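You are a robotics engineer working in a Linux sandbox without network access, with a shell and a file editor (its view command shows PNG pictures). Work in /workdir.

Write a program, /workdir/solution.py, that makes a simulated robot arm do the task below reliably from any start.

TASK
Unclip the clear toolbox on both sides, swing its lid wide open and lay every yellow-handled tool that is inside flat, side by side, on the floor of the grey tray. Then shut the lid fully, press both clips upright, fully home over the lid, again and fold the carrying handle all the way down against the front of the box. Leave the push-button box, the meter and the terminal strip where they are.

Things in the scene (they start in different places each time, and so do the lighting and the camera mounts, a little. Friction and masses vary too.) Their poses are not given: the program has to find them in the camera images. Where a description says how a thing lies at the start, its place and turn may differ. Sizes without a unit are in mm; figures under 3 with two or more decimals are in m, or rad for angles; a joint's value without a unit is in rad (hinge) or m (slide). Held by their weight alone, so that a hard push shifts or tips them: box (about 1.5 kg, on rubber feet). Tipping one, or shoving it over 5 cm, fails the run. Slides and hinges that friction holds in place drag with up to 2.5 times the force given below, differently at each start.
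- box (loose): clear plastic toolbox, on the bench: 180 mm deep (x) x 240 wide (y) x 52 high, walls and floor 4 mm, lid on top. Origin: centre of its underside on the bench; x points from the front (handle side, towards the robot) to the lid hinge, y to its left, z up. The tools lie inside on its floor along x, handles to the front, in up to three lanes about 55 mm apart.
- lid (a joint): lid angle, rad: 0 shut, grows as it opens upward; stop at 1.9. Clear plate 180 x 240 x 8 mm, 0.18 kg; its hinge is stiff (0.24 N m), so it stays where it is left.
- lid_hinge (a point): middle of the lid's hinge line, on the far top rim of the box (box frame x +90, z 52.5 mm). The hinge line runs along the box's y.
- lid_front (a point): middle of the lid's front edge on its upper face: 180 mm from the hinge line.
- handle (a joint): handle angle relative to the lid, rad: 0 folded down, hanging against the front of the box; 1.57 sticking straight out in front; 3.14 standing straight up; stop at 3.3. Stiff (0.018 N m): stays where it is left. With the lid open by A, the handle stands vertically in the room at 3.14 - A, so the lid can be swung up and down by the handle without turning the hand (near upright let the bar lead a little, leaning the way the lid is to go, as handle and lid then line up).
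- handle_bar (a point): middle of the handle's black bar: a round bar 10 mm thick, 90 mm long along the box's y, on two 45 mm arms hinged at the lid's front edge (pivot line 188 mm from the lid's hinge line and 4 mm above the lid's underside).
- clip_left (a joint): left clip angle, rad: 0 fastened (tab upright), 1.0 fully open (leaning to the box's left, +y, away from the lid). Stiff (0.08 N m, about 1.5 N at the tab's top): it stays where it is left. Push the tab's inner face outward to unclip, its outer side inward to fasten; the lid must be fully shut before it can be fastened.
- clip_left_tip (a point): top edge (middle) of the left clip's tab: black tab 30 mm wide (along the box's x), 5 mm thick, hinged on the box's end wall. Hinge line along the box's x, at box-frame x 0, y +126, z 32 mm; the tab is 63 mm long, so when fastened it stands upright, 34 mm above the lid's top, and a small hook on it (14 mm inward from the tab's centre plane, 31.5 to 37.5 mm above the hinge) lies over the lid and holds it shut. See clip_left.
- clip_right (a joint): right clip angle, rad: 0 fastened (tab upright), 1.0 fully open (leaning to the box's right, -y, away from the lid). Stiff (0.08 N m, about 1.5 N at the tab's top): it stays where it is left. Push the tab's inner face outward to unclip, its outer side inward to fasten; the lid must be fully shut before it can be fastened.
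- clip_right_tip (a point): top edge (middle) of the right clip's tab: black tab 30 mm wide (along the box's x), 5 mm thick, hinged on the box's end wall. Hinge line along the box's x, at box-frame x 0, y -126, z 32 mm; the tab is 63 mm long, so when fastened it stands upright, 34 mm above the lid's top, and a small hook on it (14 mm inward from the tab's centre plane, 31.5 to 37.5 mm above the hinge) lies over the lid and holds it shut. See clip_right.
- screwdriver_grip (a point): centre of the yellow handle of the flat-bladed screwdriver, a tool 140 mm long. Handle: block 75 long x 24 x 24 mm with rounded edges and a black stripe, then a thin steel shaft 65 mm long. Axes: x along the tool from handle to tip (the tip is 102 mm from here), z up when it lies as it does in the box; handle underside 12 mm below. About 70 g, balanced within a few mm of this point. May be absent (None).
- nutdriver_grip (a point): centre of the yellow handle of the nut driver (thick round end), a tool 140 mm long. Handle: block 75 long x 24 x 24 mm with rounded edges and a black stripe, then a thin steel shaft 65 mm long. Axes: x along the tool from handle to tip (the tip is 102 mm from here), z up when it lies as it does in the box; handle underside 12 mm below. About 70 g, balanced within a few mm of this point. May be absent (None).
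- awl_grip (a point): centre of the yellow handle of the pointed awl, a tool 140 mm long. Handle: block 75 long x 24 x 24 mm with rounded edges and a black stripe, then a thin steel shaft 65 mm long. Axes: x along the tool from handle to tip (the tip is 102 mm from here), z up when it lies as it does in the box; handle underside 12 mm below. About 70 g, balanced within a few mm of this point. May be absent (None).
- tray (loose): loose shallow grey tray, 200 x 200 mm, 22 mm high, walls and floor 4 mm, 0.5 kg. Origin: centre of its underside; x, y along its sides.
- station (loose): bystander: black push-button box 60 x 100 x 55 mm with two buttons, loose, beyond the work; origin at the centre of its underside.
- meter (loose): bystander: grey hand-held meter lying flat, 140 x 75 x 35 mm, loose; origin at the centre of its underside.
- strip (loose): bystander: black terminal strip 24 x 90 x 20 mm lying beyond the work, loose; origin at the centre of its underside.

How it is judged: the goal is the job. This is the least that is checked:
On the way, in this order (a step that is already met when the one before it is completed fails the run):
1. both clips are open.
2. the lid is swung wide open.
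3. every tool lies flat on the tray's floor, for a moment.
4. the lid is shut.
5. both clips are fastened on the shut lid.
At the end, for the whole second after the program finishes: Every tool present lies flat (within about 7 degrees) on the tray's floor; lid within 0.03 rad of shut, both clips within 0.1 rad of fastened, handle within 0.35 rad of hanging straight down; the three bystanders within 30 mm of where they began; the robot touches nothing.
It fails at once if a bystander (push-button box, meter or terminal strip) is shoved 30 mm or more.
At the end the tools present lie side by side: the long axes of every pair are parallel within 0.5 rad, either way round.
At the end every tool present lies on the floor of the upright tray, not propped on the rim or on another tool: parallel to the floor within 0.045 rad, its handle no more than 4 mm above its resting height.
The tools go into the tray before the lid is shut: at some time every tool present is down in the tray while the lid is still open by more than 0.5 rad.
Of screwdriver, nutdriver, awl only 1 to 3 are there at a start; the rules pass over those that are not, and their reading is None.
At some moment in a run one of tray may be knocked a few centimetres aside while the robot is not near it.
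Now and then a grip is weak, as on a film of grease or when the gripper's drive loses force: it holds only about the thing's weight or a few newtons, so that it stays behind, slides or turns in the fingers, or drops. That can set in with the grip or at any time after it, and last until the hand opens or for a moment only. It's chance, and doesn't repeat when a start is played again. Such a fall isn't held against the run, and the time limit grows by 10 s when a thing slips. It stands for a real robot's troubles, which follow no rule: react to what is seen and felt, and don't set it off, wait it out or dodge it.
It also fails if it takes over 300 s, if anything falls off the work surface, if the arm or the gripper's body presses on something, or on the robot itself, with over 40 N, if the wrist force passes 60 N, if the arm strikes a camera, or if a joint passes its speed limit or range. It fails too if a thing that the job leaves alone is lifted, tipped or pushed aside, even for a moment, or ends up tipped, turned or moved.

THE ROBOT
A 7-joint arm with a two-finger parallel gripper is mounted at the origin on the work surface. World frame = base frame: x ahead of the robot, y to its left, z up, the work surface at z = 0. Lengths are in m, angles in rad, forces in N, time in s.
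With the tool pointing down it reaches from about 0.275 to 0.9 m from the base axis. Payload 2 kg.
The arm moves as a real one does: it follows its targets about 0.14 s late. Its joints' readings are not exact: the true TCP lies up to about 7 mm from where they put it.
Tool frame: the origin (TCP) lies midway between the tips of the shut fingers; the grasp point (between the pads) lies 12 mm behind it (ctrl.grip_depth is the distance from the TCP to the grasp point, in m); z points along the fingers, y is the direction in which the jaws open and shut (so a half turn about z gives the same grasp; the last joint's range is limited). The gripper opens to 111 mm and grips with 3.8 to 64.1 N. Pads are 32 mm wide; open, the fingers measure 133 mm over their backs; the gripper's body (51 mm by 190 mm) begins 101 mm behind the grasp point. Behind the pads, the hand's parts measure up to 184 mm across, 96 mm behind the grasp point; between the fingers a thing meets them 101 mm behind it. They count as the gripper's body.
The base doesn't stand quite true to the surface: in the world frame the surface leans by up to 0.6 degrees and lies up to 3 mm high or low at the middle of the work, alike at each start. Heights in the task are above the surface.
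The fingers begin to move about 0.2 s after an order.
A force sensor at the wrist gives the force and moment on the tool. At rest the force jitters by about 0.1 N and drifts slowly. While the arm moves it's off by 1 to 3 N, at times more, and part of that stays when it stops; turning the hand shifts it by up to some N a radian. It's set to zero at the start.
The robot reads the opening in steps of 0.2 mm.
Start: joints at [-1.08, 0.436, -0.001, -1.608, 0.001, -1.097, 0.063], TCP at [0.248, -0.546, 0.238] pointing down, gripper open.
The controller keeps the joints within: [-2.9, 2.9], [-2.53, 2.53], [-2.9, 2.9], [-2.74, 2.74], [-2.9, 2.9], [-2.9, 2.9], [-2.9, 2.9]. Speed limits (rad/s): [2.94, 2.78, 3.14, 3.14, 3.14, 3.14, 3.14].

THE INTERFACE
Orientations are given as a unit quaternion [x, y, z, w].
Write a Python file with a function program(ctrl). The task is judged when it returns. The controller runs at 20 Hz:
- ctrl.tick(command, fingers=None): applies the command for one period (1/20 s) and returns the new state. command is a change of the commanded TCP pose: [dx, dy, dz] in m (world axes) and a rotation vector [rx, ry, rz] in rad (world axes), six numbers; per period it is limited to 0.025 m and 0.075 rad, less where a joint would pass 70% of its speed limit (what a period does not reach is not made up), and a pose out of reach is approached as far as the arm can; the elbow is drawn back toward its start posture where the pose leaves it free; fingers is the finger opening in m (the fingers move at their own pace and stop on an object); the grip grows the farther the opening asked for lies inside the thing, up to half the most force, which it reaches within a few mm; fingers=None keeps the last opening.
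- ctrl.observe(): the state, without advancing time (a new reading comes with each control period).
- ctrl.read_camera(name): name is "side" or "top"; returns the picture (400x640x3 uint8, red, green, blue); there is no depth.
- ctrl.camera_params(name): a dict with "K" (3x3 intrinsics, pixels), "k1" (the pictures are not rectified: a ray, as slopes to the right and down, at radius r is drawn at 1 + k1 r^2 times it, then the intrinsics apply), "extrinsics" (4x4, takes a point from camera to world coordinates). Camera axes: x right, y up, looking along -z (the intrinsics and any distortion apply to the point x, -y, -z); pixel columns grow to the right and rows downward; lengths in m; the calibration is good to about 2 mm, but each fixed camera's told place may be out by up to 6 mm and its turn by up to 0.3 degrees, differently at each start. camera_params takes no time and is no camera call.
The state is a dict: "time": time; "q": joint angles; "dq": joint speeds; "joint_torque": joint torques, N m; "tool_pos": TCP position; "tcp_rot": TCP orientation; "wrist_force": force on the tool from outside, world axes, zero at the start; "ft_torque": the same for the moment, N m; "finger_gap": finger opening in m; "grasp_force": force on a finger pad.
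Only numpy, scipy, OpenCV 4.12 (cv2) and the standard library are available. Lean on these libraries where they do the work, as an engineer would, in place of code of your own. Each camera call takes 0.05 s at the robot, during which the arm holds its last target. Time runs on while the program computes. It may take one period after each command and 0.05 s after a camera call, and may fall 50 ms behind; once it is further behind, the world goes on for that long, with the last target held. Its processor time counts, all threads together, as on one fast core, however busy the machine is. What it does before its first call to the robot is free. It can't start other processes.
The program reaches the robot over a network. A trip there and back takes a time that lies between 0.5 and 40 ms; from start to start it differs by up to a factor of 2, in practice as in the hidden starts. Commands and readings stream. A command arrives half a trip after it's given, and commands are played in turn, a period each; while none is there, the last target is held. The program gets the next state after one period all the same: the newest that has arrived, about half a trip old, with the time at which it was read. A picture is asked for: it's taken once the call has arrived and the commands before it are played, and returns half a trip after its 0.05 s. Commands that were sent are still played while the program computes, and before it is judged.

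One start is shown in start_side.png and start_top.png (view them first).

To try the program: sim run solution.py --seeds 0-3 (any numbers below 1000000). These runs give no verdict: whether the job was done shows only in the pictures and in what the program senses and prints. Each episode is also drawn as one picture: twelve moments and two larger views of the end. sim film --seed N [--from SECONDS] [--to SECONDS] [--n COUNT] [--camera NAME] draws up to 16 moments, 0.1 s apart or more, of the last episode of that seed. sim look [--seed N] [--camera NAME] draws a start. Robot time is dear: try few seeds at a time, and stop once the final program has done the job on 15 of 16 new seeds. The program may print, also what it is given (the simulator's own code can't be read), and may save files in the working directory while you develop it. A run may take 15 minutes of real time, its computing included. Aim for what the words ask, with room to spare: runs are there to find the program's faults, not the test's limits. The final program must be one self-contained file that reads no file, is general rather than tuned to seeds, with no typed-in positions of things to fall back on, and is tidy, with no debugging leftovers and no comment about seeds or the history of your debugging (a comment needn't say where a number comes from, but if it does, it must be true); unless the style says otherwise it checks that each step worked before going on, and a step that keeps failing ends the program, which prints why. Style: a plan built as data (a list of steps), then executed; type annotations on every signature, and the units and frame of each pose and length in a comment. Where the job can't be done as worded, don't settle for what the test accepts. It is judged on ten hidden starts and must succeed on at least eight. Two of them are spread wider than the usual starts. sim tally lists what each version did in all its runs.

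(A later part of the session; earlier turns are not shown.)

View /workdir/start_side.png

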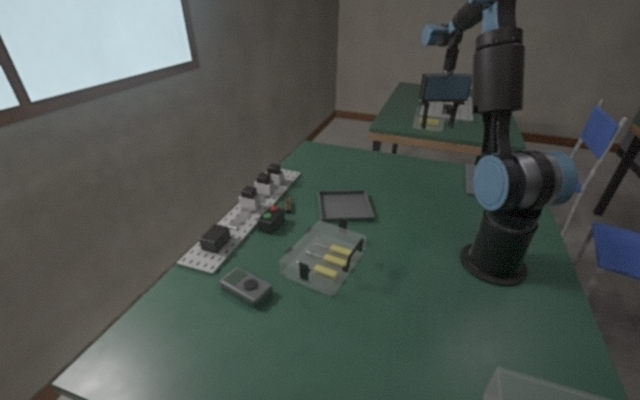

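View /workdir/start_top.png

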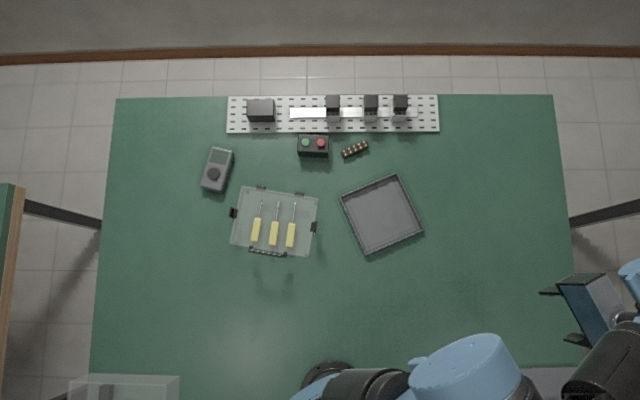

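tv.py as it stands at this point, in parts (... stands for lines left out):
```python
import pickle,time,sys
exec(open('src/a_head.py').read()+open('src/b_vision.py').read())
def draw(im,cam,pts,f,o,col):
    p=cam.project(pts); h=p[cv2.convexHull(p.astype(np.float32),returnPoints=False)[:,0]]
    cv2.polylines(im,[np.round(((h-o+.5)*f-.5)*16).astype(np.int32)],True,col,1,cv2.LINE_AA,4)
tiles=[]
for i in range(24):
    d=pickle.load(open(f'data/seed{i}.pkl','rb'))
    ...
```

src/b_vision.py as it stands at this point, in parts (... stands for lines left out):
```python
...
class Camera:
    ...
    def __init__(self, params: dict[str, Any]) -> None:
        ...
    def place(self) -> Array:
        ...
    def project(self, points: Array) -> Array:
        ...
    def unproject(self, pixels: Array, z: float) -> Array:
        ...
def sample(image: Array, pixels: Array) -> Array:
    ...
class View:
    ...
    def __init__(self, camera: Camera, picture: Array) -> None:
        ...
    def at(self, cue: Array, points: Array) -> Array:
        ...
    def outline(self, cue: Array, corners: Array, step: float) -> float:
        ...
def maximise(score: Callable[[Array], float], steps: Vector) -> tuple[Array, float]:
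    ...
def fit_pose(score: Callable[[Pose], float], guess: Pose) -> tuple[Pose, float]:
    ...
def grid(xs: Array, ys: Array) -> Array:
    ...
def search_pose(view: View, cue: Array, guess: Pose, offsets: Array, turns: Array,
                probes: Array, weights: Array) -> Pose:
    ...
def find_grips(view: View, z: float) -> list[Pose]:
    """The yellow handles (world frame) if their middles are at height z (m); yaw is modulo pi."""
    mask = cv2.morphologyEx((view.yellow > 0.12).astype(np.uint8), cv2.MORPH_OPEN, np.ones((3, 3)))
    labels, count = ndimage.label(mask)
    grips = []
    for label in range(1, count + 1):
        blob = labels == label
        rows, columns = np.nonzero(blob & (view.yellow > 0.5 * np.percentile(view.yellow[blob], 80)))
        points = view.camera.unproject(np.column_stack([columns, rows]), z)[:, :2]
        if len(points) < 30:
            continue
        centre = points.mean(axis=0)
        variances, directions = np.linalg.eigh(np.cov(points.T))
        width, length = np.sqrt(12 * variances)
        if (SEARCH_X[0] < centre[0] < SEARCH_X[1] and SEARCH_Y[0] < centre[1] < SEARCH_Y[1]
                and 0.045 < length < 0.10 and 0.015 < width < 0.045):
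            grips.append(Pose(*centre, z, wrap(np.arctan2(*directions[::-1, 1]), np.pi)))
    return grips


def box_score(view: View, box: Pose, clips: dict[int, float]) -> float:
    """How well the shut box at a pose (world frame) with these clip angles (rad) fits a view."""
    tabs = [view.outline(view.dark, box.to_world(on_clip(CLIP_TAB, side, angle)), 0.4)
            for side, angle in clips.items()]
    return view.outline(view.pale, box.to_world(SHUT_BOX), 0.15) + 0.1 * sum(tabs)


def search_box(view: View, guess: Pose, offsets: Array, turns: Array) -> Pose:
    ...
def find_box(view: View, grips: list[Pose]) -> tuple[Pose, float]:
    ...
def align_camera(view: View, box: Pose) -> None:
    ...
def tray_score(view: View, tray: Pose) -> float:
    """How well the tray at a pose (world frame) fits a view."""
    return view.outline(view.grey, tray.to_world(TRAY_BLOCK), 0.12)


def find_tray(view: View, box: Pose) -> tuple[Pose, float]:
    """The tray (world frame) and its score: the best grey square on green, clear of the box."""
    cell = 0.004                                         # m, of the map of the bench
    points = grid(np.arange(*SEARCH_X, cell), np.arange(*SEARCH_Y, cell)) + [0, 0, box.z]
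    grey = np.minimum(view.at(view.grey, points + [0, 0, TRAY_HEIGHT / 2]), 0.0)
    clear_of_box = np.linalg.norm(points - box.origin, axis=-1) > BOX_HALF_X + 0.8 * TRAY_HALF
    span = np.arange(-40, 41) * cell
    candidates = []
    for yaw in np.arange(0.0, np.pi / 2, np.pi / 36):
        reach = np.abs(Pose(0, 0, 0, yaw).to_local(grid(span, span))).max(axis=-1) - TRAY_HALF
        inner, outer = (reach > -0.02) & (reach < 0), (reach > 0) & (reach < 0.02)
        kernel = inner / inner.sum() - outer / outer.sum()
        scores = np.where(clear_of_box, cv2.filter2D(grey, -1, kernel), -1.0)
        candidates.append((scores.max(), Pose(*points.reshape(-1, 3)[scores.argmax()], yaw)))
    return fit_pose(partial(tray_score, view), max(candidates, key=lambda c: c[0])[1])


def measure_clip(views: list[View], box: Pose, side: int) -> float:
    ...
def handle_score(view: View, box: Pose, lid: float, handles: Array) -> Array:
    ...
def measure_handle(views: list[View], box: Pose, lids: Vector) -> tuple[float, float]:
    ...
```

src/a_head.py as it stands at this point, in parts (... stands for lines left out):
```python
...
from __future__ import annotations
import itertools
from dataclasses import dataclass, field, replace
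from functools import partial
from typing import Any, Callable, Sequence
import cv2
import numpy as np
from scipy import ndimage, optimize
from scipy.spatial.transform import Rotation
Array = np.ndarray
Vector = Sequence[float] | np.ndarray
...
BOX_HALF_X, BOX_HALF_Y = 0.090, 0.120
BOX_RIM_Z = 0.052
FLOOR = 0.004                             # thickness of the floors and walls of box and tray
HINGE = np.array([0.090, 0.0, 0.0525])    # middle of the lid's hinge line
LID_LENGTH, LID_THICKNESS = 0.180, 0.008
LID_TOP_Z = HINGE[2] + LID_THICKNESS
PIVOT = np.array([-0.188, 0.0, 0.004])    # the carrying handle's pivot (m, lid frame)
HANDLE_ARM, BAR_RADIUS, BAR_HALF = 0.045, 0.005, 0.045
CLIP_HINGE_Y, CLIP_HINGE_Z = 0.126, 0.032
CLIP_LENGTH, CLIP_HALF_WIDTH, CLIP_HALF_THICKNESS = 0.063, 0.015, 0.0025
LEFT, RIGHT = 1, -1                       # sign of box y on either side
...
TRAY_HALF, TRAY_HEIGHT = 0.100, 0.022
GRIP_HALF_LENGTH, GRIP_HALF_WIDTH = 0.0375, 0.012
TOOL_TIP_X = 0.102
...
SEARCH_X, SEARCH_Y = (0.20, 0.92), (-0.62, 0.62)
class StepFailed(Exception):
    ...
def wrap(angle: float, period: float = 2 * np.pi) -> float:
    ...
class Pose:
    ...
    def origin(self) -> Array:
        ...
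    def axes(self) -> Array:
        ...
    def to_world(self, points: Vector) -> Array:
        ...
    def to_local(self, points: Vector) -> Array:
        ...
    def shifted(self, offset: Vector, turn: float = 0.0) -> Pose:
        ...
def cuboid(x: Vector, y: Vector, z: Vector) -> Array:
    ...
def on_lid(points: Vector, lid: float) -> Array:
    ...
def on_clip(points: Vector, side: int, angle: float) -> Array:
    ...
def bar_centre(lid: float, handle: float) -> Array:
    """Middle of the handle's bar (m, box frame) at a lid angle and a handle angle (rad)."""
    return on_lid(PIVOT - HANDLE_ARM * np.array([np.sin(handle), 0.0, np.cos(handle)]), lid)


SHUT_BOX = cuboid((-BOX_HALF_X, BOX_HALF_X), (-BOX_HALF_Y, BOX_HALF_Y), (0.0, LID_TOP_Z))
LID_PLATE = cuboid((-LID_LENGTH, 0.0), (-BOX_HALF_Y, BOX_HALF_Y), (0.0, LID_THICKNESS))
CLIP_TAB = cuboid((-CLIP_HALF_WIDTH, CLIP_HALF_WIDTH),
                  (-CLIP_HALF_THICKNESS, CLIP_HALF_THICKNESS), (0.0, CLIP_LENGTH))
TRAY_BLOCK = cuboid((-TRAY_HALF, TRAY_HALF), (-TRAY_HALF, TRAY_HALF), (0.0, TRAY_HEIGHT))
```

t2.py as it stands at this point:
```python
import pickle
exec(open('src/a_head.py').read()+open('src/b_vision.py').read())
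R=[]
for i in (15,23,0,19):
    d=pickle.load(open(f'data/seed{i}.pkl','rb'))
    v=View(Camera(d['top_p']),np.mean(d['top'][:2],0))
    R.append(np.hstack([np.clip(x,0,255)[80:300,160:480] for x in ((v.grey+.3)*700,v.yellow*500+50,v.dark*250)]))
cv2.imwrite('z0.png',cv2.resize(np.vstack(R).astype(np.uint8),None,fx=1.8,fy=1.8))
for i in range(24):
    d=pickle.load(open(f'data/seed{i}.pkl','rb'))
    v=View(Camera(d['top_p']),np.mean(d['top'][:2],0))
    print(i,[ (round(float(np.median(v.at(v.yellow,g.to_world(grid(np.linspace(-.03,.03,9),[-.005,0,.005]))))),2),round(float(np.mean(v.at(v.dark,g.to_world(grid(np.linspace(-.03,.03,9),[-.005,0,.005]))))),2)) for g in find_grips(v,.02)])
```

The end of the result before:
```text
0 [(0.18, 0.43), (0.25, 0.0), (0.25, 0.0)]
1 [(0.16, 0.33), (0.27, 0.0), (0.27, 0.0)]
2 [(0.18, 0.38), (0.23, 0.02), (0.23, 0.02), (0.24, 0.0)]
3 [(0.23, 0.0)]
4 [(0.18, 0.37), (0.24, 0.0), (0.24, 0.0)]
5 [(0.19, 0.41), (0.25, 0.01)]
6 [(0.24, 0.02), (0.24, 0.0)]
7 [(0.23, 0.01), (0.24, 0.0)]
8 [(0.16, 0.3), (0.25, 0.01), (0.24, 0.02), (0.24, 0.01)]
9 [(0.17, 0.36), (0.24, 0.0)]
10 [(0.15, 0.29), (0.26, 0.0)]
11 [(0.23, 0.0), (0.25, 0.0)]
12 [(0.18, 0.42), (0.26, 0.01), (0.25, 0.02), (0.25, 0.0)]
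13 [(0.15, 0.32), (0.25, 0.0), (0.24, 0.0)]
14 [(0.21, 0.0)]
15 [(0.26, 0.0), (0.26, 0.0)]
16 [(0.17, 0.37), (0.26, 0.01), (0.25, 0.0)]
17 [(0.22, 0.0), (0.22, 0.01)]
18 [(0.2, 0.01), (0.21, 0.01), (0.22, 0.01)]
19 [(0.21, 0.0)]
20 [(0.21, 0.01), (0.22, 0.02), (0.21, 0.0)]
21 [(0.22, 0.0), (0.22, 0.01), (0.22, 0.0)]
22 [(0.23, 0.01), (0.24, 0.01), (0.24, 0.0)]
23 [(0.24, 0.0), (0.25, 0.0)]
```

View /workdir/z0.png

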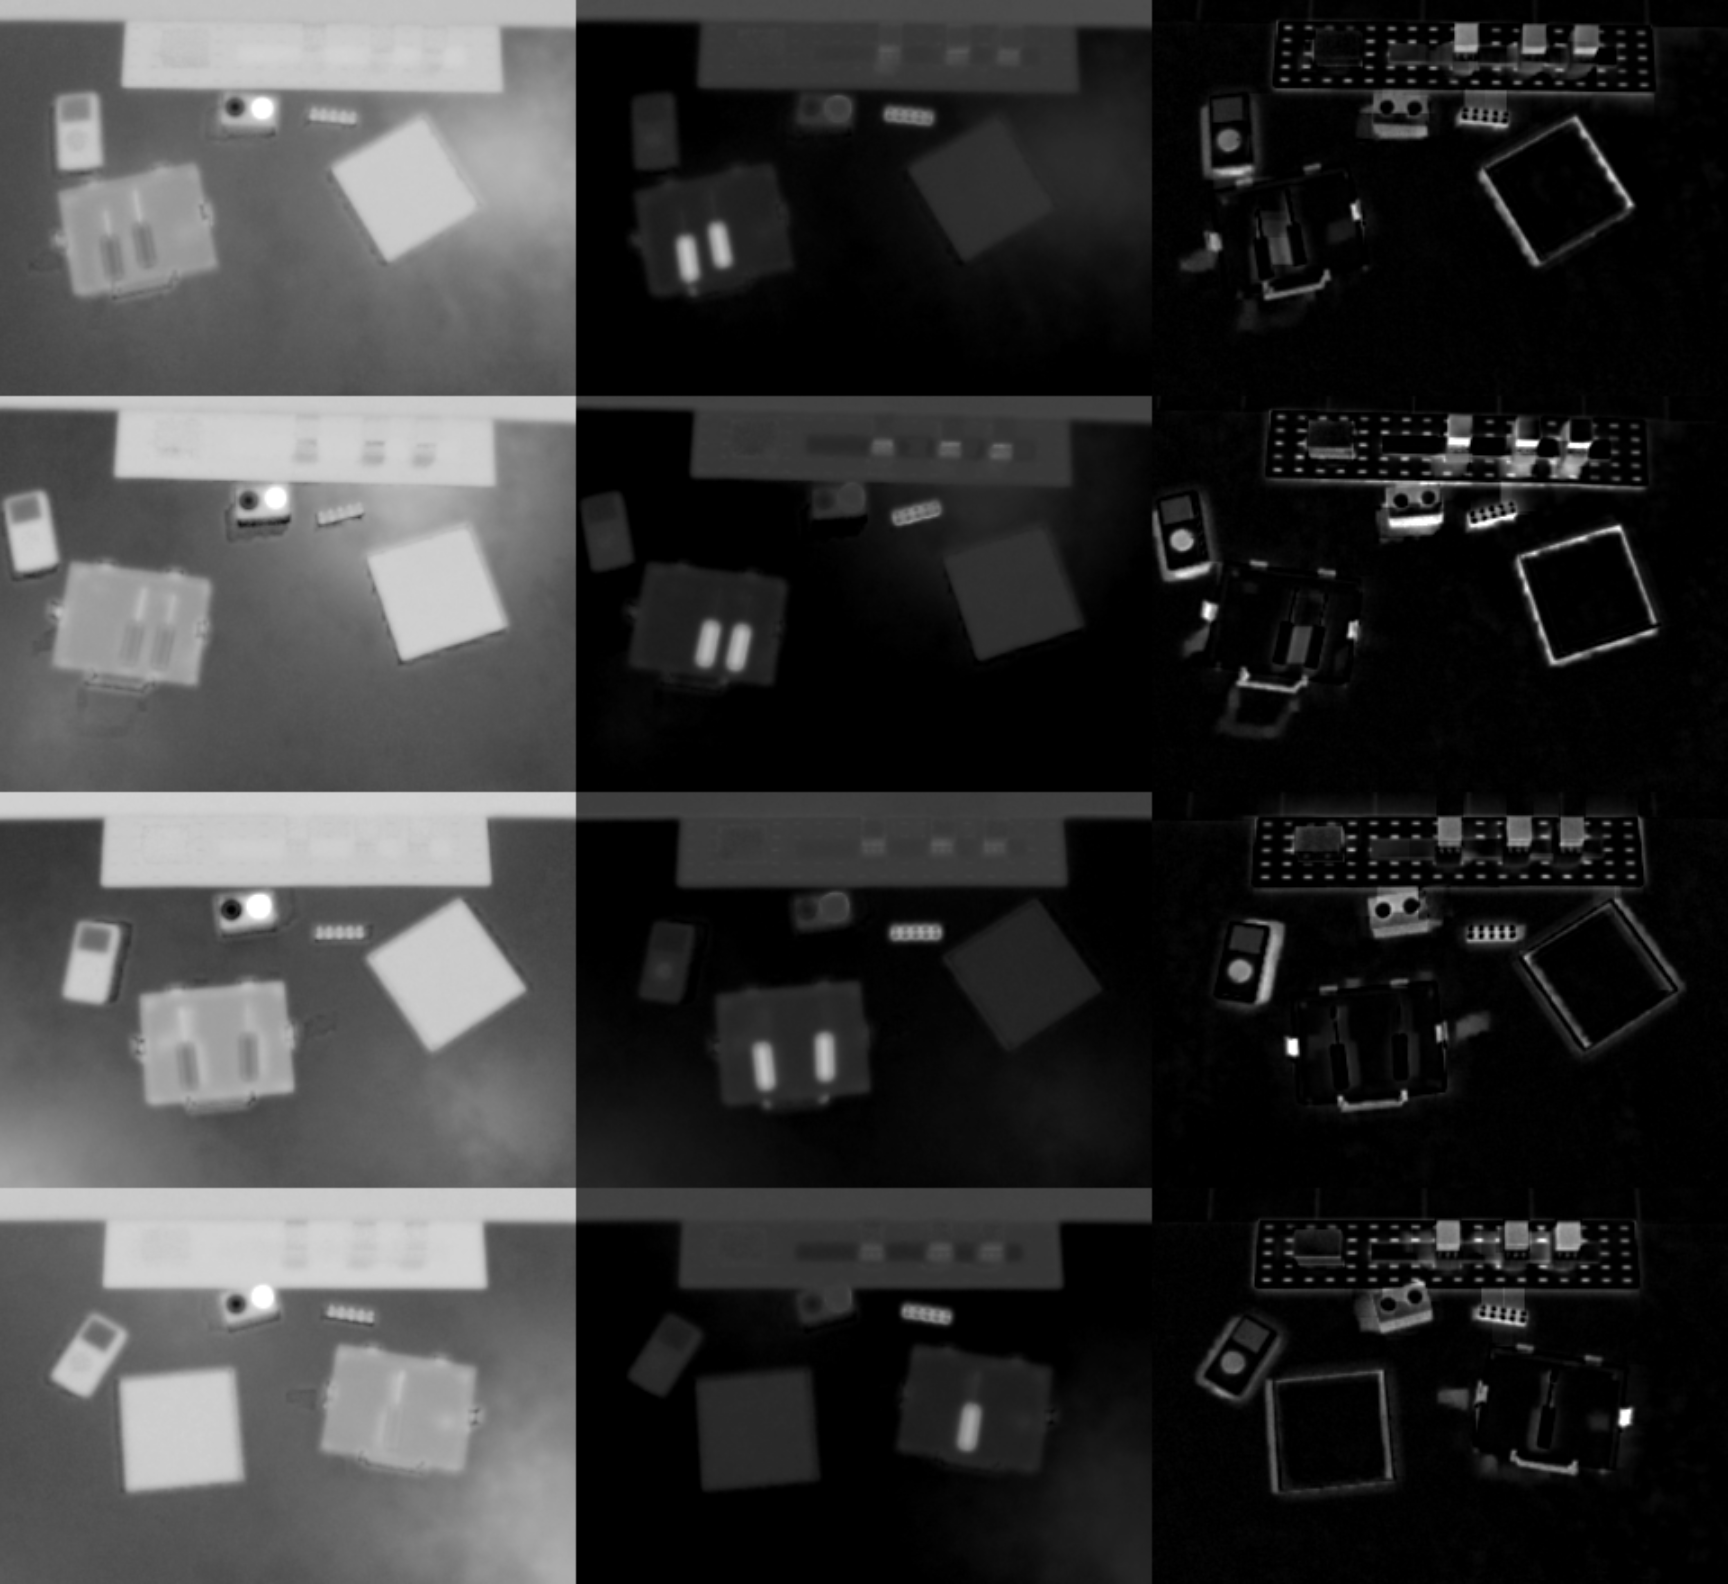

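```bash
cd /workdir; python3 - <<'E'
s=open('src/b_vision.py').read()
s=s.replace("""        if len(points) < 30:
            continue
""","""        if len(points) < 30 or view.dark[rows, columns].mean() > 0.17:
            continue                                     # a speck, or brass screws set in black
""")
s=s.replace("""        reach = np.abs(Pose(0, 0, 0, yaw).to_local(grid(span, span))).max(axis=-1) - TRAY_HALF
        inner, outer = (reach > -0.02) & (reach < 0), (reach > 0) & (reach < 0.02)
        kernel = inner / inner.sum() - outer / outer.sum()
        scores = np.where(clear_of_box, cv2.filter2D(grey, -1, kernel), -1.0)
""","""        edges = []
        for quarter in range(4):
            local = Pose(0, 0, 0, yaw + quarter * np.pi / 2).to_local(grid(span, span))
            beyond, beside = local[..., 0] - TRAY_HALF, np.abs(local[..., 1]) < TRAY_HALF
            kernel = -np.sign(beyond) * (beside & (np.abs(beyond) < 0.016))
            kernel = np.where(kernel > 0, 1 / np.sum(kernel > 0), kernel / np.sum(kernel < 0))
            edges.append(cv2.filter2D(grey, -1, kernel, borderType=cv2.BORDER_REPLICATE))
        scores = np.where(clear_of_box, np.sqrt(np.maximum(edges, 0.0)).sum(axis=0), -1.0)
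""")
s=s.replace("""    return view.outline(view.pale, box.to_world(SHUT_BOX), 0.15) + 0.1 * sum(tabs)
""","""    corners = box.to_world(SHUT_BOX)
    return (0.7 * view.outline(view.pale, corners, 0.15) + 0.3 * view.outline(view.grey, corners, 0.04)
            + 0.1 * sum(tabs))
""")
s=s.replace("TRAY_BLOCK), 0.12)","TRAY_BLOCK), 0.08)")
open('src/b_vision.py','w').write(s)
s=open('src/a_head.py').read()
s=s.replace("""CLIP_TAB = cuboid((-CLIP_HALF_WIDTH, CLIP_HALF_WIDTH),
                  (-CLIP_HALF_THICKNESS, CLIP_HALF_THICKNESS), (0.0, CLIP_LENGTH))
""","""CLIP_TAB = np.vstack([                    # the tab and its hook
    cuboid((-CLIP_HALF_WIDTH, CLIP_HALF_WIDTH), (-CLIP_HALF_THICKNESS, CLIP_HALF_THICKNESS),
           (0.0, CLIP_LENGTH)),
    cuboid((-CLIP_HALF_WIDTH, CLIP_HALF_WIDTH), (-0.014, 0.0), (0.0315, 0.0375))])
""")
open('src/a_head.py','w').write(s)
E
python3 tv.py
cat > exp1_tail.py <<'E'
import pickle
def program(ctrl):
    log=[]; st={'s':ctrl.observe()}
    cmd={'p':st['s']['tool_pos'].copy(),'R':Rotation.from_quat(st['s']['tcp_rot'])}
    def tick(d,r=np.zeros(3),f=None,tag=''):
        st['s']=ctrl.tick(np.r_[d,r],fingers=f); cmd['p']=cmd['p']+d; cmd['R']=Rotation.from_rotvec(r)*cmd['R']
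        log.append((tag,cmd['p'].copy(),st['s'])); return st['s']
    def move(p,yaw,v=.3,f=None,tag='move'):
        R=Rotation.from_euler('z',yaw)*Rotation.from_euler('x',np.pi)
        d=p-cmd['p']; r=(R*cmd['R'].inv()).as_rotvec()
        T=max(1.57*np.linalg.norm(d)/v,1.57*np.linalg.norm(r)/1.2,np.sqrt(5*np.linalg.norm(d)/1.),.1); n=int(T*20)+1
        u=np.diff((1-np.cos(np.linspace(0,np.pi,n+1)))/2)
        for k in u: tick(d*k,r*k,f,tag)
    def wait(n,f=None,tag='wait'):
        for _ in range(n): tick(np.zeros(3),f=f,tag=tag)
    def touch(dirn,L,v,tag,thr=3):
        wait(8); f0=np.mean([l[2]['wrist_force'] for l in log[-3:]],0)
        for _ in range(int(L/v*20)):
            s=tick(dirn*v/20,tag=tag)
            if -(s['wrist_force']-f0)@dirn>thr: break
        p=s['tool_pos'].copy(); tick(p-cmd['p']-dirn*.001,tag=tag); wait(4,tag=tag)
        print(tag,(box.to_local(p)*1e3).round(1)); return p
    V=[View(Camera(ctrl.camera_params(c)),ctrl.read_camera(c)) for c in('top','side')]
    box,s=find_box(V[0],find_grips(V[0],.02)); print(box)
    W=box.to_world; ax=box.axes.T; pics=[]
    move(W([0,0,.2]),box.yaw,f=0.); pics.append([ctrl.read_camera(c) for c in('top','side')]); move(W([0,0,.078]),box.yaw)
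    p=touch(-ax[2],.04,.01,'z'); box=replace(box,z=p[2]-LID_TOP_Z); W=box.to_world
    for sd in (1,-1):
        move(W([-.05,0,.13]),box.yaw);move(W([-.055,sd*.152,.13]),box.yaw);move(W([-.055,sd*.152,.048]),box.yaw)
        touch(-ax[1]*sd,.04,.01,'y%d'%sd); move(cmd['p']+ax[1]*sd*.005,box.yaw)
        pics.append([ctrl.read_camera(c) for c in('top','side')])
        move(cmd['p']+[0,0,.08],box.yaw)
    for sd in (1,-1):
        move(W([sd*.126,-.095,.13]),box.yaw);move(W([sd*.126,-.095,.048]),box.yaw)
        touch(-ax[0]*sd,.04,.01,'x%d'%sd); move(cmd['p']+ax[0]*sd*.005,box.yaw);move(cmd['p']+[0,0,.08],box.yaw)
    move(W([0,0,.16]),box.yaw+1.57); wait(10); pics.append([ctrl.read_camera(c) for c in('top','side')])
    wait(20,f=.05,tag='open');wait(20,f=.0,tag='shut')
    pickle.dump((log,pics,box.origin,box.yaw),open('/workdir/exp1.pkl','wb'))
E
cat src/a_head.py src/b_vision.py exp1_tail.py > exp1.py
```

```text
0 box 0.523 0.138 0.09 s0.98 side 0.95 [ 9. -4. -2.] tray 0.647 -0.260 s0.72 0.77 [-0.    0.05] 0.0 2.9 [0.1  2.94] [(-26.0, -51.0, -0.03), (-32.0, 52.0, 0.04)] 0.49s
1 box 0.544 -0.221 0.37 s0.92 side 0.98 [-2.  6. -5.] tray 0.548 0.200 s0.79 0.76 [ 0.05 -0.  ] 0.0 3.1 [3.1  3.14] [(-39.0, -52.0, -0.03), (-34.0, 53.0, 0.02)] 0.49s
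2 box 0.596 0.124 -0.23 s0.97 side 0.95 [ 2. -8. -3.] tray 0.480 -0.258 s0.75 0.76 [-0.    0.05] 0.0 2.82 [0.1  2.78] [(-31.0, 55.0, 0.01), (-31.0, 0.0, -0.01), (-31.0, -57.0, 0.06)] 0.49s
3 box 0.592 -0.194 -0.01 s0.89 side 0.80 [-1.  4. -2.] tray 0.574 0.209 s0.66 0.75 [0.1  0.05] 0.0 2.9 [2.9  2.82] [(-32.0, 4.0, -0.08)] 0.49s
4 box 0.501 0.283 0.35 s0.84 side 0.86 [ 2. -6. -4.] tray 0.527 -0.209 s0.71 0.70 [0.05 0.02] 0.0 3.06 [3.02 3.18] [(-34.0, -53.0, 0.05), (-28.0, 51.0, 0.05)] 0.49s
5 box 0.513 -0.268 -0.04 s0.98 side 0.86 [-4.  4.  0.] tray 0.641 0.179 s0.74 0.75 [ 0.05 -0.  ] 0.0 2.98 [3.02 2.94] [(-33.0, 56.0, -0.01)] 0.49s
6 box 0.487 0.229 0.06 s0.96 side 0.87 [-6. -2. -1.] tray 0.439 -0.122 s0.61 0.67 [0.02 0.02] 0.05 -0.1 [-0.06  2.98] [(-25.0, 3.0, -0.06), (-36.0, -56.0, -0.03)] 0.51s
7 box 0.559 -0.101 -0.31 s0.84 side 0.85 [ -1. -11.  -9.] tray 0.564 0.188 s0.58 0.56 [0.05 0.02] 0.0 2.74 [2.74 2.7 ] [(-34.0, 2.0, -0.06), (-34.0, -55.0, -0.04)] 0.51s
8 box 0.532 0.262 0.31 s1.01 side 0.94 [ 4.  4. -4.] tray 0.460 -0.095 s0.68 0.50 [0.02 0.05] 0.0 2.9 [2.9  2.94] [(-34.0, -57.0, -0.03), (-38.0, 2.0, -0.03), (-31.0, 53.0, 0.05)] 0.50s
9 box 0.511 -0.227 0.03 s0.95 side 0.91 [  5. -17.  -2.] tray 0.473 0.268 s0.67 0.54 [0.07 0.02] 0.0 2.78 [2.74 2.82] [(-35.0, -55.0, -0.05)] 0.50s
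10 box 0.587 0.128 -0.10 s0.94 side 0.83 [  3. -11.  -2.] tray 0.443 -0.250 s0.69 0.75 [-0.    0.02] 0.0 2.78 [2.82 2.78] [(-26.0, -52.0, -0.03)] 0.51s
11 box 0.522 0.271 0.13 s1.01 side 0.89 [-12.   3.  -2.] tray 0.475 -0.272 s0.70 0.61 [-0.    0.02] 0.0 2.78 [2.78 2.82] [(-31.0, -58.0, 0.06), (-37.0, -4.0, 0.02)] 0.51s
12 box 0.596 -0.074 0.26 s0.91 side 0.53 [-3. -0. -5.] tray 0.567 0.242 s0.63 0.36 [ 0.07 -0.03] 0.0 2.7 [2.7  2.78] [(-28.0, -58.0, -0.03), (-38.0, 1.0, -0.05), (-27.0, 53.0, 0.01)] 0.51s
13 box 0.514 -0.242 -0.17 s0.88 side 0.91 [7. 9. 0.] tray 0.631 0.246 s0.65 0.76 [0.1  0.02] 0.0 2.98 [2.98 2.94] [(-34.0, 2.0, -0.0), (-24.0, -55.0, -0.07)] 0.51s
14 box 0.619 -0.124 0.07 s0.65 side 0.77 [-4.  5. -3.] tray 0.598 0.215 s0.63 0.32 [ 0.07 -0.  ] 0.0 2.94 [2.94 2.94] [(-33.0, -54.0, 0.01)] 0.50s
15 box 0.538 0.305 0.23 s0.69 side 0.35 [ 3. -6.  1.] tray 0.629 -0.167 s0.41 0.18 [0.02 0.05] 0.03 2.7 [2.74 2.74] [(-26.0, -4.0, 0.02), (-38.0, 55.0, -0.02)] 0.51s
16 box 0.588 -0.162 0.14 s0.92 side 0.85 [-10.   4.  -4.] tray 0.432 0.270 s0.78 0.37 [ 0.1  -0.03] 0.03 -0.1 [-0.1  -0.06] [(-30.0, -55.0, -0.07), (-32.0, 1.0, 0.04)] 0.51s
17 box 0.521 0.191 0.05 s0.93 side 0.90 [-10.  10.  -2.] tray 0.567 -0.172 s0.66 0.65 [ 0.02 -0.  ] 0.0 2.86 [2.94 2.82] [(-25.0, 3.0, 0.02), (-32.0, 54.0, -0.03)] 0.52s
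18 box 0.534 -0.115 0.07 s1.04 side 1.01 [-0. -8. -2.] tray 0.485 0.288 s0.79 0.64 [ 0.05 -0.03] 0.0 2.94 [2.98 2.9 ] [(-28.0, 2.0, 0.02), (-30.0, 58.0, -0.06), (-37.0, -56.0, 0.02)] 0.52s
19 box 0.585 -0.169 -0.16 s0.78 side 0.61 [-2. 12. -2.] tray 0.551 0.207 s0.63 0.52 [ 0.07 -0.03] 0.0 2.82 [2.86 2.78] [(-32.0, 1.0, -0.02)] 0.51s
20 box 0.549 -0.295 0.20 s0.89 side 1.00 [-8.  5. -1.] tray 0.468 0.171 s0.68 0.68 [ 0.1 -0. ] 0.0 3.06 [3.06 3.06] [(-33.0, -56.0, -0.02), (-39.0, -6.0, 0.06), (-38.0, 54.0, 0.0)] 0.51s
21 box 0.457 0.274 -0.01 s0.83 side 0.80 [13.  2. -3.] tray 0.434 -0.172 s0.69 0.71 [0.02 0.07] 0.0 2.78 [2.74 2.82] [(-30.0, -58.0, 0.0), (-37.0, 55.0, 0.07), (-37.0, 2.0, -0.02)] 0.50s
22 box 0.562 -0.124 -0.26 s0.90 side 0.85 [ 3. -7. -5.] tray 0.529 0.276 s0.63 0.58 [0.07 0.05] 0.0 2.7 [2.7  2.66] [(-40.0, 55.0, -0.02), (-36.0, -1.0, -0.03), (-32.0, -53.0, -0.02)] 0.51s
23 box 0.536 0.291 -0.11 s0.87 side 0.39 [ 6. -6. -1.] tray 0.610 -0.244 s0.56 0.54 [-0.    0.05] 0.03 2.74 [2.74 2.82] [(-34.0, -1.0, -0.04), (-33.0, -55.0, -0.06)] 0.51s
```

```bash
cd /workdir; time sim run exp1.py --seeds 1; cat > t3.py <<'E'
import pickle,numpy as np,cv2
np.set_printoptions(precision=2,suppress=True,linewidth=200)
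log,pics,o,yaw=pickle.load(open('exp1.pkl','rb'))
c,s=np.cos(yaw),np.sin(yaw);R=np.array([[c,-s,0],[s,c,0],[0,0,1]])
for tag in ('z','y1','x-1'):
    L=[l for l in log if l[0]==tag]
    print(tag)
    for l in L[:3]+L[-11:]: print(l[2]['time'],(l[1]-o)@R*1e3,(l[2]['tool_pos']-o)@R*1e3,l[2]['wrist_force']@R)
print([l[2]['finger_gap'] for l in log if l[0] in('open','shut')])
for l in log[:90:3]: print(l[0],(l[2]['tool_pos']-l[1])*1e3,l[2]['wrist_force'],l[2]['q'])
cv2.imwrite('z0.png',np.vstack([np.hstack(p) for p in pics])[...,::-1])
E
python3 t3.py
```

View /workdir/z0.png

```text
seed 1: ran (35.27 s)
  peaks (forces smoothed over 0.04 s; joint_speed as a share of its limit): {'wrist_N': 13.44, 'joint_speed': 0.28}
  printed:
    Pose(x=np.float64(0.543972793801632), y=np.float64(-0.22051467944987171), z=np.float64(0.0), yaw=np.float64(0.37268887549874885))
    z [-0.  -0.5 65.4]
    y1 [-55.2 115.3  48.2]
    y-1 [ -55.  -145.4   48.5]
    x1 [104.3 -95.4  48.4]
    x-1 [-107.7  -95.4   48.3]
seed 1 drawn, picture: /workdir/pics/film_25_1.png
1 run
z
3.8417 [ 0.   -0.   72.62] [-0.01 -0.75 74.4 ] [ 3.23  5.51 -0.16]
3.8917 [ 0.   -0.   72.12] [ 0.15 -0.86 74.64] [3.25 5.37 0.08]
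3.9417 [ 0.   -0.   71.62] [ 0.27 -0.94 74.55] [3.25 5.43 0.  ]
4.9917 [ 0.   -0.   61.12] [-0.02 -0.43 62.82] [2.95 5.02 0.22]
5.0417 [ 0.   -0.   60.62] [ 0.01 -0.43 62.32] [3.14 5.4  0.37]
5.0917 [ 0.   -0.   60.12] [-0.06 -0.43 61.82] [3.09 5.32 0.33]
5.1417 [ 0.   -0.   59.62] [-0.   -0.48 61.37] [3.39 5.15 0.44]
5.1917 [ 0.   -0.   59.12] [-0.03 -0.4  60.83] [3.21 5.33 0.57]
5.2417 [ 0.   -0.   58.62] [-0.01 -0.47 60.5 ] [ 2.75  7.55 10.55]
5.2917 [-0.01 -0.47 61.5 ] [-0.01 -0.5  60.42] [ 1.05  9.34 15.42]
5.3417 [-0.01 -0.47 61.5 ] [-0.02 -0.51 60.54] [1.83 8.11 8.31]
5.3917 [-0.01 -0.47 61.5 ] [ 0.07 -0.56 60.67] [2.73 6.06 1.3 ]
5.4417 [-0.01 -0.47 61.5 ] [ 0.2  -0.81 60.89] [3.32 5.2  0.43]
5.4917 [-0.01 -0.47 61.5 ] [ 0.31 -1.06 61.16] [3.45 5.15 0.06]
y1
8.1917 [-55.  151.5  48. ] [-55.32 151.65  48.82] [3.26 5.59 0.08]
8.2417 [-55. 151.  48.] [-55.02 151.51  49.01] [3.05 5.53 0.05]
8.2917 [-55.  150.5  48. ] [-54.71 151.2   49.2 ] [2.95 5.56 0.5 ]
11.7417 [-55. 116.  48.] [-54.97 116.98  48.34] [ 3.4   5.13 -0.  ]
11.7917 [-55.  115.5  48. ] [-55.02 116.45  48.33] [ 3.23  5.26 -0.19]
11.8417 [-55. 115.  48.] [-55.05 115.96  48.32] [2.92 4.97 0.28]
11.8917 [-55.  114.5  48. ] [-55.05 115.48  48.31] [3.53 6.15 0.26]
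11.9417 [-55. 114.  48.] [-55.13 115.4   48.27] [4.17 8.19 1.27]
11.9917 [-55.  113.5  48. ] [-55.15 115.32  48.24] [ 4.9  10.06  2.63]
12.0417 [-55.15 116.32  48.24] [-55.17 115.29  48.22] [ 5.54 12.11  3.68]
12.0917 [-55.15 116.32  48.24] [-55.23 115.35  48.17] [ 4.7  10.81  2.55]
12.1417 [-55.15 116.32  48.24] [-55.17 115.4   48.18] [3.89 9.01 1.62]
12.1917 [-55.15 116.32  48.24] [-55.17 115.42  48.2 ] [4.11 8.15 1.13]
12.2417 [-55.15 116.32  48.24] [-55.2  115.42  48.18] [4.32 7.96 1.45]
x-1
26.0833 [-125.5  -95.    48. ] [-125.82  -95.6    48.76] [3.29 5.04 0.16]
26.1333 [-125.  -95.   48.] [-125.8   -95.61   48.8 ] [ 3.15  5.1  -0.13]
26.1833 [-124.5  -95.    48. ] [-125.71  -95.51   48.8 ] [ 3.31  5.17 -0.05]
27.8833 [-107.5  -95.    48. ] [-108.87  -95.44   48.31] [3.46 5.29 0.08]
27.9333 [-107.  -95.   48.] [-108.4   -95.44   48.33] [3.35 5.43 0.07]
27.9833 [-106.5  -95.    48. ] [-107.91  -95.45   48.34] [3.27 5.23 0.02]
28.0333 [-106.  -95.   48.] [-107.65  -95.43   48.33] [0.39 3.88 0.73]
28.0833 [-105.5  -95.    48. ] [-107.7   -95.42   48.32] [0.7  4.72 0.81]
28.1333 [-105.  -95.   48.] [-107.69  -95.39   48.3 ] [-1.2   3.94  1.59]
28.1833 [-108.69  -95.39   48.3 ] [-107.63  -95.38   48.32] [-2.41  3.91  1.88]
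28.2333 [-108.69  -95.39   48.3 ] [-107.63  -95.4    48.31] [-1.23  4.47  1.96]
28.2833 [-108.69  -95.39   48.3 ] [-107.71  -95.47   48.31] [1.7  5.58 1.04]
28.3333 [-108.69  -95.39   48.3 ] [-107.74  -95.61   48.21] [2.95 5.07 0.07]
28.3833 [-108.69  -95.39   48.3 ] [-107.82  -95.86   48.12] [3.26 4.69 0.05]
[0.000444, 0.000444, 0.000444, 0.000444, 0.005106, 0.016206, 0.029526, 0.041958, 0.047286, 0.049062, 0.049728, 0.04995, 0.04995, 0.04995, 0.04995, 0.04995, 0.04995, 0.04995, 0.04995, 0.04995, 0.04995, 0.04995, 0.04995, 0.04995, 0.045288, 0.034188, 0.020868, 0.008214, 0.002886, 0.00111, 0.000444, 0.000444, 0.000444, 0.000444, 0.000444, 0.000444, 0.000444, 0.000444, 0.000444, 0.000444]
move [-0.32 -0.36  0.06] [-0.01  0.14 -0.01] [-1.08  0.44 -0.   -1.61  0.   -1.1   0.06]
move [-5.02 -5.35  0.79] [-0.27 -0.09  0.44] [-1.08  0.44 -0.   -1.61  0.   -1.1   0.06]
move [-10.61 -11.35   1.31] [-0.19  0.08  0.36] [-1.07  0.43  0.   -1.62 -0.   -1.09  0.05]
move [-14.65 -16.41   2.07] [-0.33  0.38 -0.15] [-1.05  0.42  0.02 -1.64 -0.01 -1.08  0.02]
move [-18.56 -21.05   2.87] [ 0.62  0.86 -0.25] [-1.03  0.4   0.04 -1.67 -0.02 -1.07 -0.01]
move [-21.91 -25.     3.44] [ 0.14  0.85 -0.27] [-0.99  0.39  0.06 -1.7  -0.02 -1.05 -0.06]
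move [-24.64 -28.02   3.93] [0.26 1.09 0.09] [-0.95  0.37  0.09 -1.73 -0.04 -1.04 -0.11]
move [-26.32 -29.86   4.33] [ 1.27  1.98 -0.13] [-0.9   0.36  0.12 -1.76 -0.05 -1.02 -0.17]
move [-26.92 -30.5    4.54] [2.23 2.97 0.91] [-0.85  0.35  0.15 -1.79 -0.06 -1.01 -0.22]
move [-26.46 -29.83   4.54] [1.85 2.76 0.34] [-0.79  0.34  0.18 -1.8  -0.07 -1.   -0.28]
move [-24.78 -28.02   5.37] [0.81 4.95 0.04] [-0.74  0.34  0.21 -1.81 -0.09 -1.   -0.34]
move [-22.86 -24.5    4.84] [1.85 5.43 0.44] [-0.69  0.35  0.24 -1.81 -0.1  -0.99 -0.39]
move [-19.6  -20.29   4.03] [1.59 6.25 0.35] [-0.64  0.36  0.27 -1.8  -0.11 -0.99 -0.44]
move [-14.73 -15.7    3.38] [ 1.38  6.04 -0.24] [-0.6   0.38  0.28 -1.79 -0.12 -0.99 -0.49]
move [ -9.96 -11.16   2.08] [2.02 5.97 0.41] [-0.57  0.39  0.29 -1.77 -0.13 -0.99 -0.53]
move [-4.58 -5.15  0.82] [1.45 6.05 0.35] [-0.55  0.4   0.29 -1.76 -0.13 -1.   -0.55]
move [-0.25 -0.88  4.92] [1.12 6.22 0.1 ] [-0.52  0.41  0.27 -1.75 -0.13 -1.   -0.57]
move [ 1.15 -2.15 22.04] [1.38 5.85 1.38] [-0.51  0.41  0.26 -1.76 -0.13 -0.98 -0.58]
move [ 0.91 -1.17 32.33] [0.51 6.01 0.42] [-0.5   0.44  0.24 -1.78 -0.13 -0.93 -0.58]
move [ 0.48 -0.53 32.24] [1.05 6.13 0.22] [-0.48  0.49  0.22 -1.8  -0.13 -0.86 -0.57]
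move [-0.43 -0.13 21.26] [ 1.53  6.64 -1.12] [-0.46  0.53  0.2  -1.83 -0.14 -0.8  -0.57]
wait [-1.33  0.17  4.05] [ 1.11  5.91 -0.44] [-0.45  0.57  0.18 -1.84 -0.14 -0.76 -0.57]
wait [-0.88 -0.23 -0.09] [ 1.37  6.42 -0.09] [-0.44  0.57  0.17 -1.84 -0.13 -0.74 -0.58]
wait [-0.22 -0.5   0.65] [ 1.33  6.36 -0.13] [-0.43  0.57  0.16 -1.84 -0.12 -0.74 -0.58]
z [ 0.45 -0.74  2.52] [1.07 6.18 0.08] [-0.43  0.57  0.15 -1.83 -0.12 -0.74 -0.59]
z [ 0.49 -0.65  2.78] [0.86 6.5  0.03] [-0.42  0.58  0.14 -1.83 -0.11 -0.74 -0.59]
z [ 0.13 -0.45  1.87] [ 0.92  5.97 -0.  ] [-0.41  0.58  0.13 -1.83 -0.1  -0.74 -0.6 ]
z [ 0.09 -0.37  1.64] [ 0.96  6.1  -0.06] [-0.41  0.59  0.12 -1.83 -0.1  -0.73 -0.61]
z [ 0.17 -0.4   1.75] [ 0.99  6.19 -0.01] [-0.4   0.59  0.11 -1.83 -0.09 -0.73 -0.61]
z [ 0.19 -0.39  1.77] [1.12 5.95 0.27] [-0.4   0.59  0.1  -1.83 -0.09 -0.73 -0.62]

real	0m24.120s
user	0m0.024s
sys	0m0.012s
```

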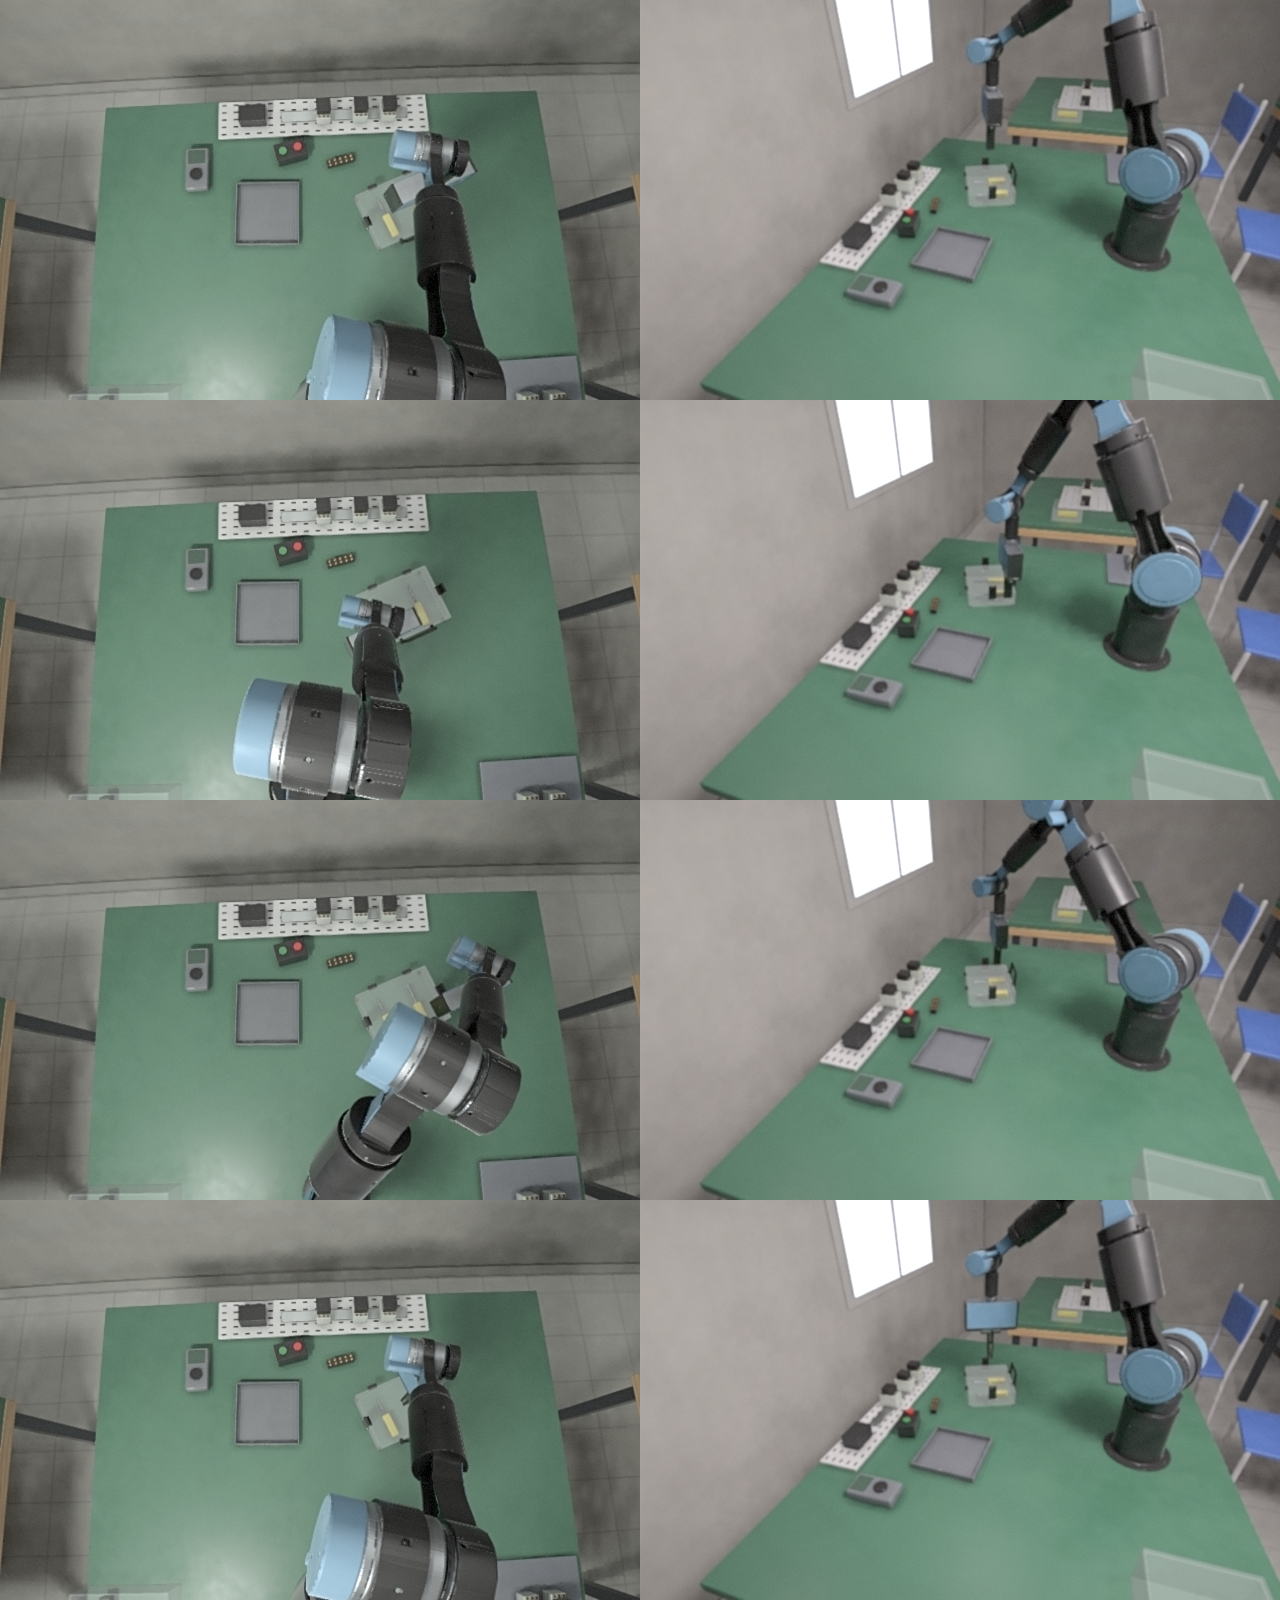

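```bash
cd /workdir; cat > t4.py <<'E'
import pickle
exec(open('src/a_head.py').read()+open('src/b_vision.py').read())
log=pickle.load(open('exp1.pkl','rb'))[0]
import itertools as it
best=[]
for sg in it.product((1,-1),repeat=4):
    A=[];b=[]
    for l in log[::5]:
        q=l[2]['q'];R=Rotation.from_euler('ZY',[q[0],q[1]]);R2=R*Rotation.from_euler('ZY',[sg[0]*q[2],-q[3]]);R3=Rotation.from_quat(l[2]['tcp_rot'])
        A.append(np.c_[[0,0,1],R.apply([0,0,1]),R2.apply([0,0,1]),R3.apply([0,0,1])]);b.append(l[2]['tool_pos'])
    x,r,*_=np.linalg.lstsq(np.vstack(A),np.hstack(b),rcond=None);best.append((r[0],x))
print(min(best,key=lambda t:t[0]))
T=[]
for i in (16,6,0,2):
    d=pickle.load(open(f'data/seed{i}.pkl','rb'))
    V=[View(Camera(d[c+'_p']),np.mean(d[c][:2],0)) for c in('top','side')]
    box,s=find_box(V[0],find_grips(V[0],0.02)); align_camera(V[1],box)
    r=[]
    for v,c in zip(V,('top','side')):
        o=(v.camera.project(box.to_world([-.1,0,.06]))-[30,30]).astype(int)
        r.append(cv2.resize(np.mean(d[c],0).astype(np.uint8)[o[1]:o[1]+60,o[0]:o[0]+60,::-1],None,fx=6,fy=6,interpolation=cv2.INTER_CUBIC))
        print(i,c,handle_score(v,box,0,np.arange(0,3.3,.15)).round(1))
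    T.append(np.vstack(r))
cv2.imwrite('z0.png',np.hstack(T))
E
python3 t4.py
```

View /workdir/z0.png

```text
(np.float64(0.19372775083393615), array([-4.3950943 ,  0.54346151,  0.41899903, -4.33093431]))
16 top [ 0.4 -1.6 -0.4 -0.2 -0.1 -0.1 -0.1 -0.1 -0.1 -0.1 -0.1 -0.1 -0.1 -0.
 -0.  -0.1 -0.1 -0.  -0.4 -1.2  1.8 -0.3]
16 side [ 1.  -0.5 -0.7 -0.2 -0.1 -0.1 -0.1 -0.1 -0.1 -0.1 -0.1 -0.1 -0.1 -0.1
 -0.1 -0.1 -0.1 -0.2 -0.7 -0.2  1.2  0.2]
6 top [ 1.  -1.1 -0.4 -0.1 -0.1 -0.1 -0.  -0.  -0.  -0.  -0.  -0.  -0.  -0.
 -0.  -0.  -0.1 -0.1 -0.1 -0.6 -0.7  1.4]
6 side [-0.2 -1.1 -0.1 -0.  -0.1 -0.1 -0.1 -0.1 -0.1 -0.1 -0.  -0.  -0.1 -0.1
 -0.1 -0.1 -0.2 -0.2 -0.9 -0.7  1.9 -1.6]
0 top [-0.2  0.8 -1.2 -0.8 -0.  -0.1 -0.1 -0.1 -0.1 -0.1 -0.1 -0.1 -0.1 -0.1
 -0.1 -0.1  0.  -0.5 -1.2  0.5 -0.2 -1.6]
0 side [ 0.3 -0.6 -0.2 -0.1 -0.1 -0.1 -0.1 -0.1 -0.  -0.  -0.  -0.1 -0.1 -0.1
 -0.1 -0.1 -0.1 -0.3 -0.9  0.8  0.8 -1.7]
2 top [ 0.1  1.2 -1.2 -0.8 -0.1 -0.1 -0.1 -0.1 -0.1 -0.  -0.  -0.  -0.1 -0.1
 -0.1 -0.1 -0.1 -1.1 -0.5  1.1 -1.4 -1.3]
2 side [-0.6 -0.1 -0.  -0.2 -0.2 -0.2 -0.1 -0.1 -0.  -0.  -0.  -0.1 -0.1 -0.4
 -0.9 -1.1 -1.  -1.5  0.7  1.2 -1.5 -1.3]
```

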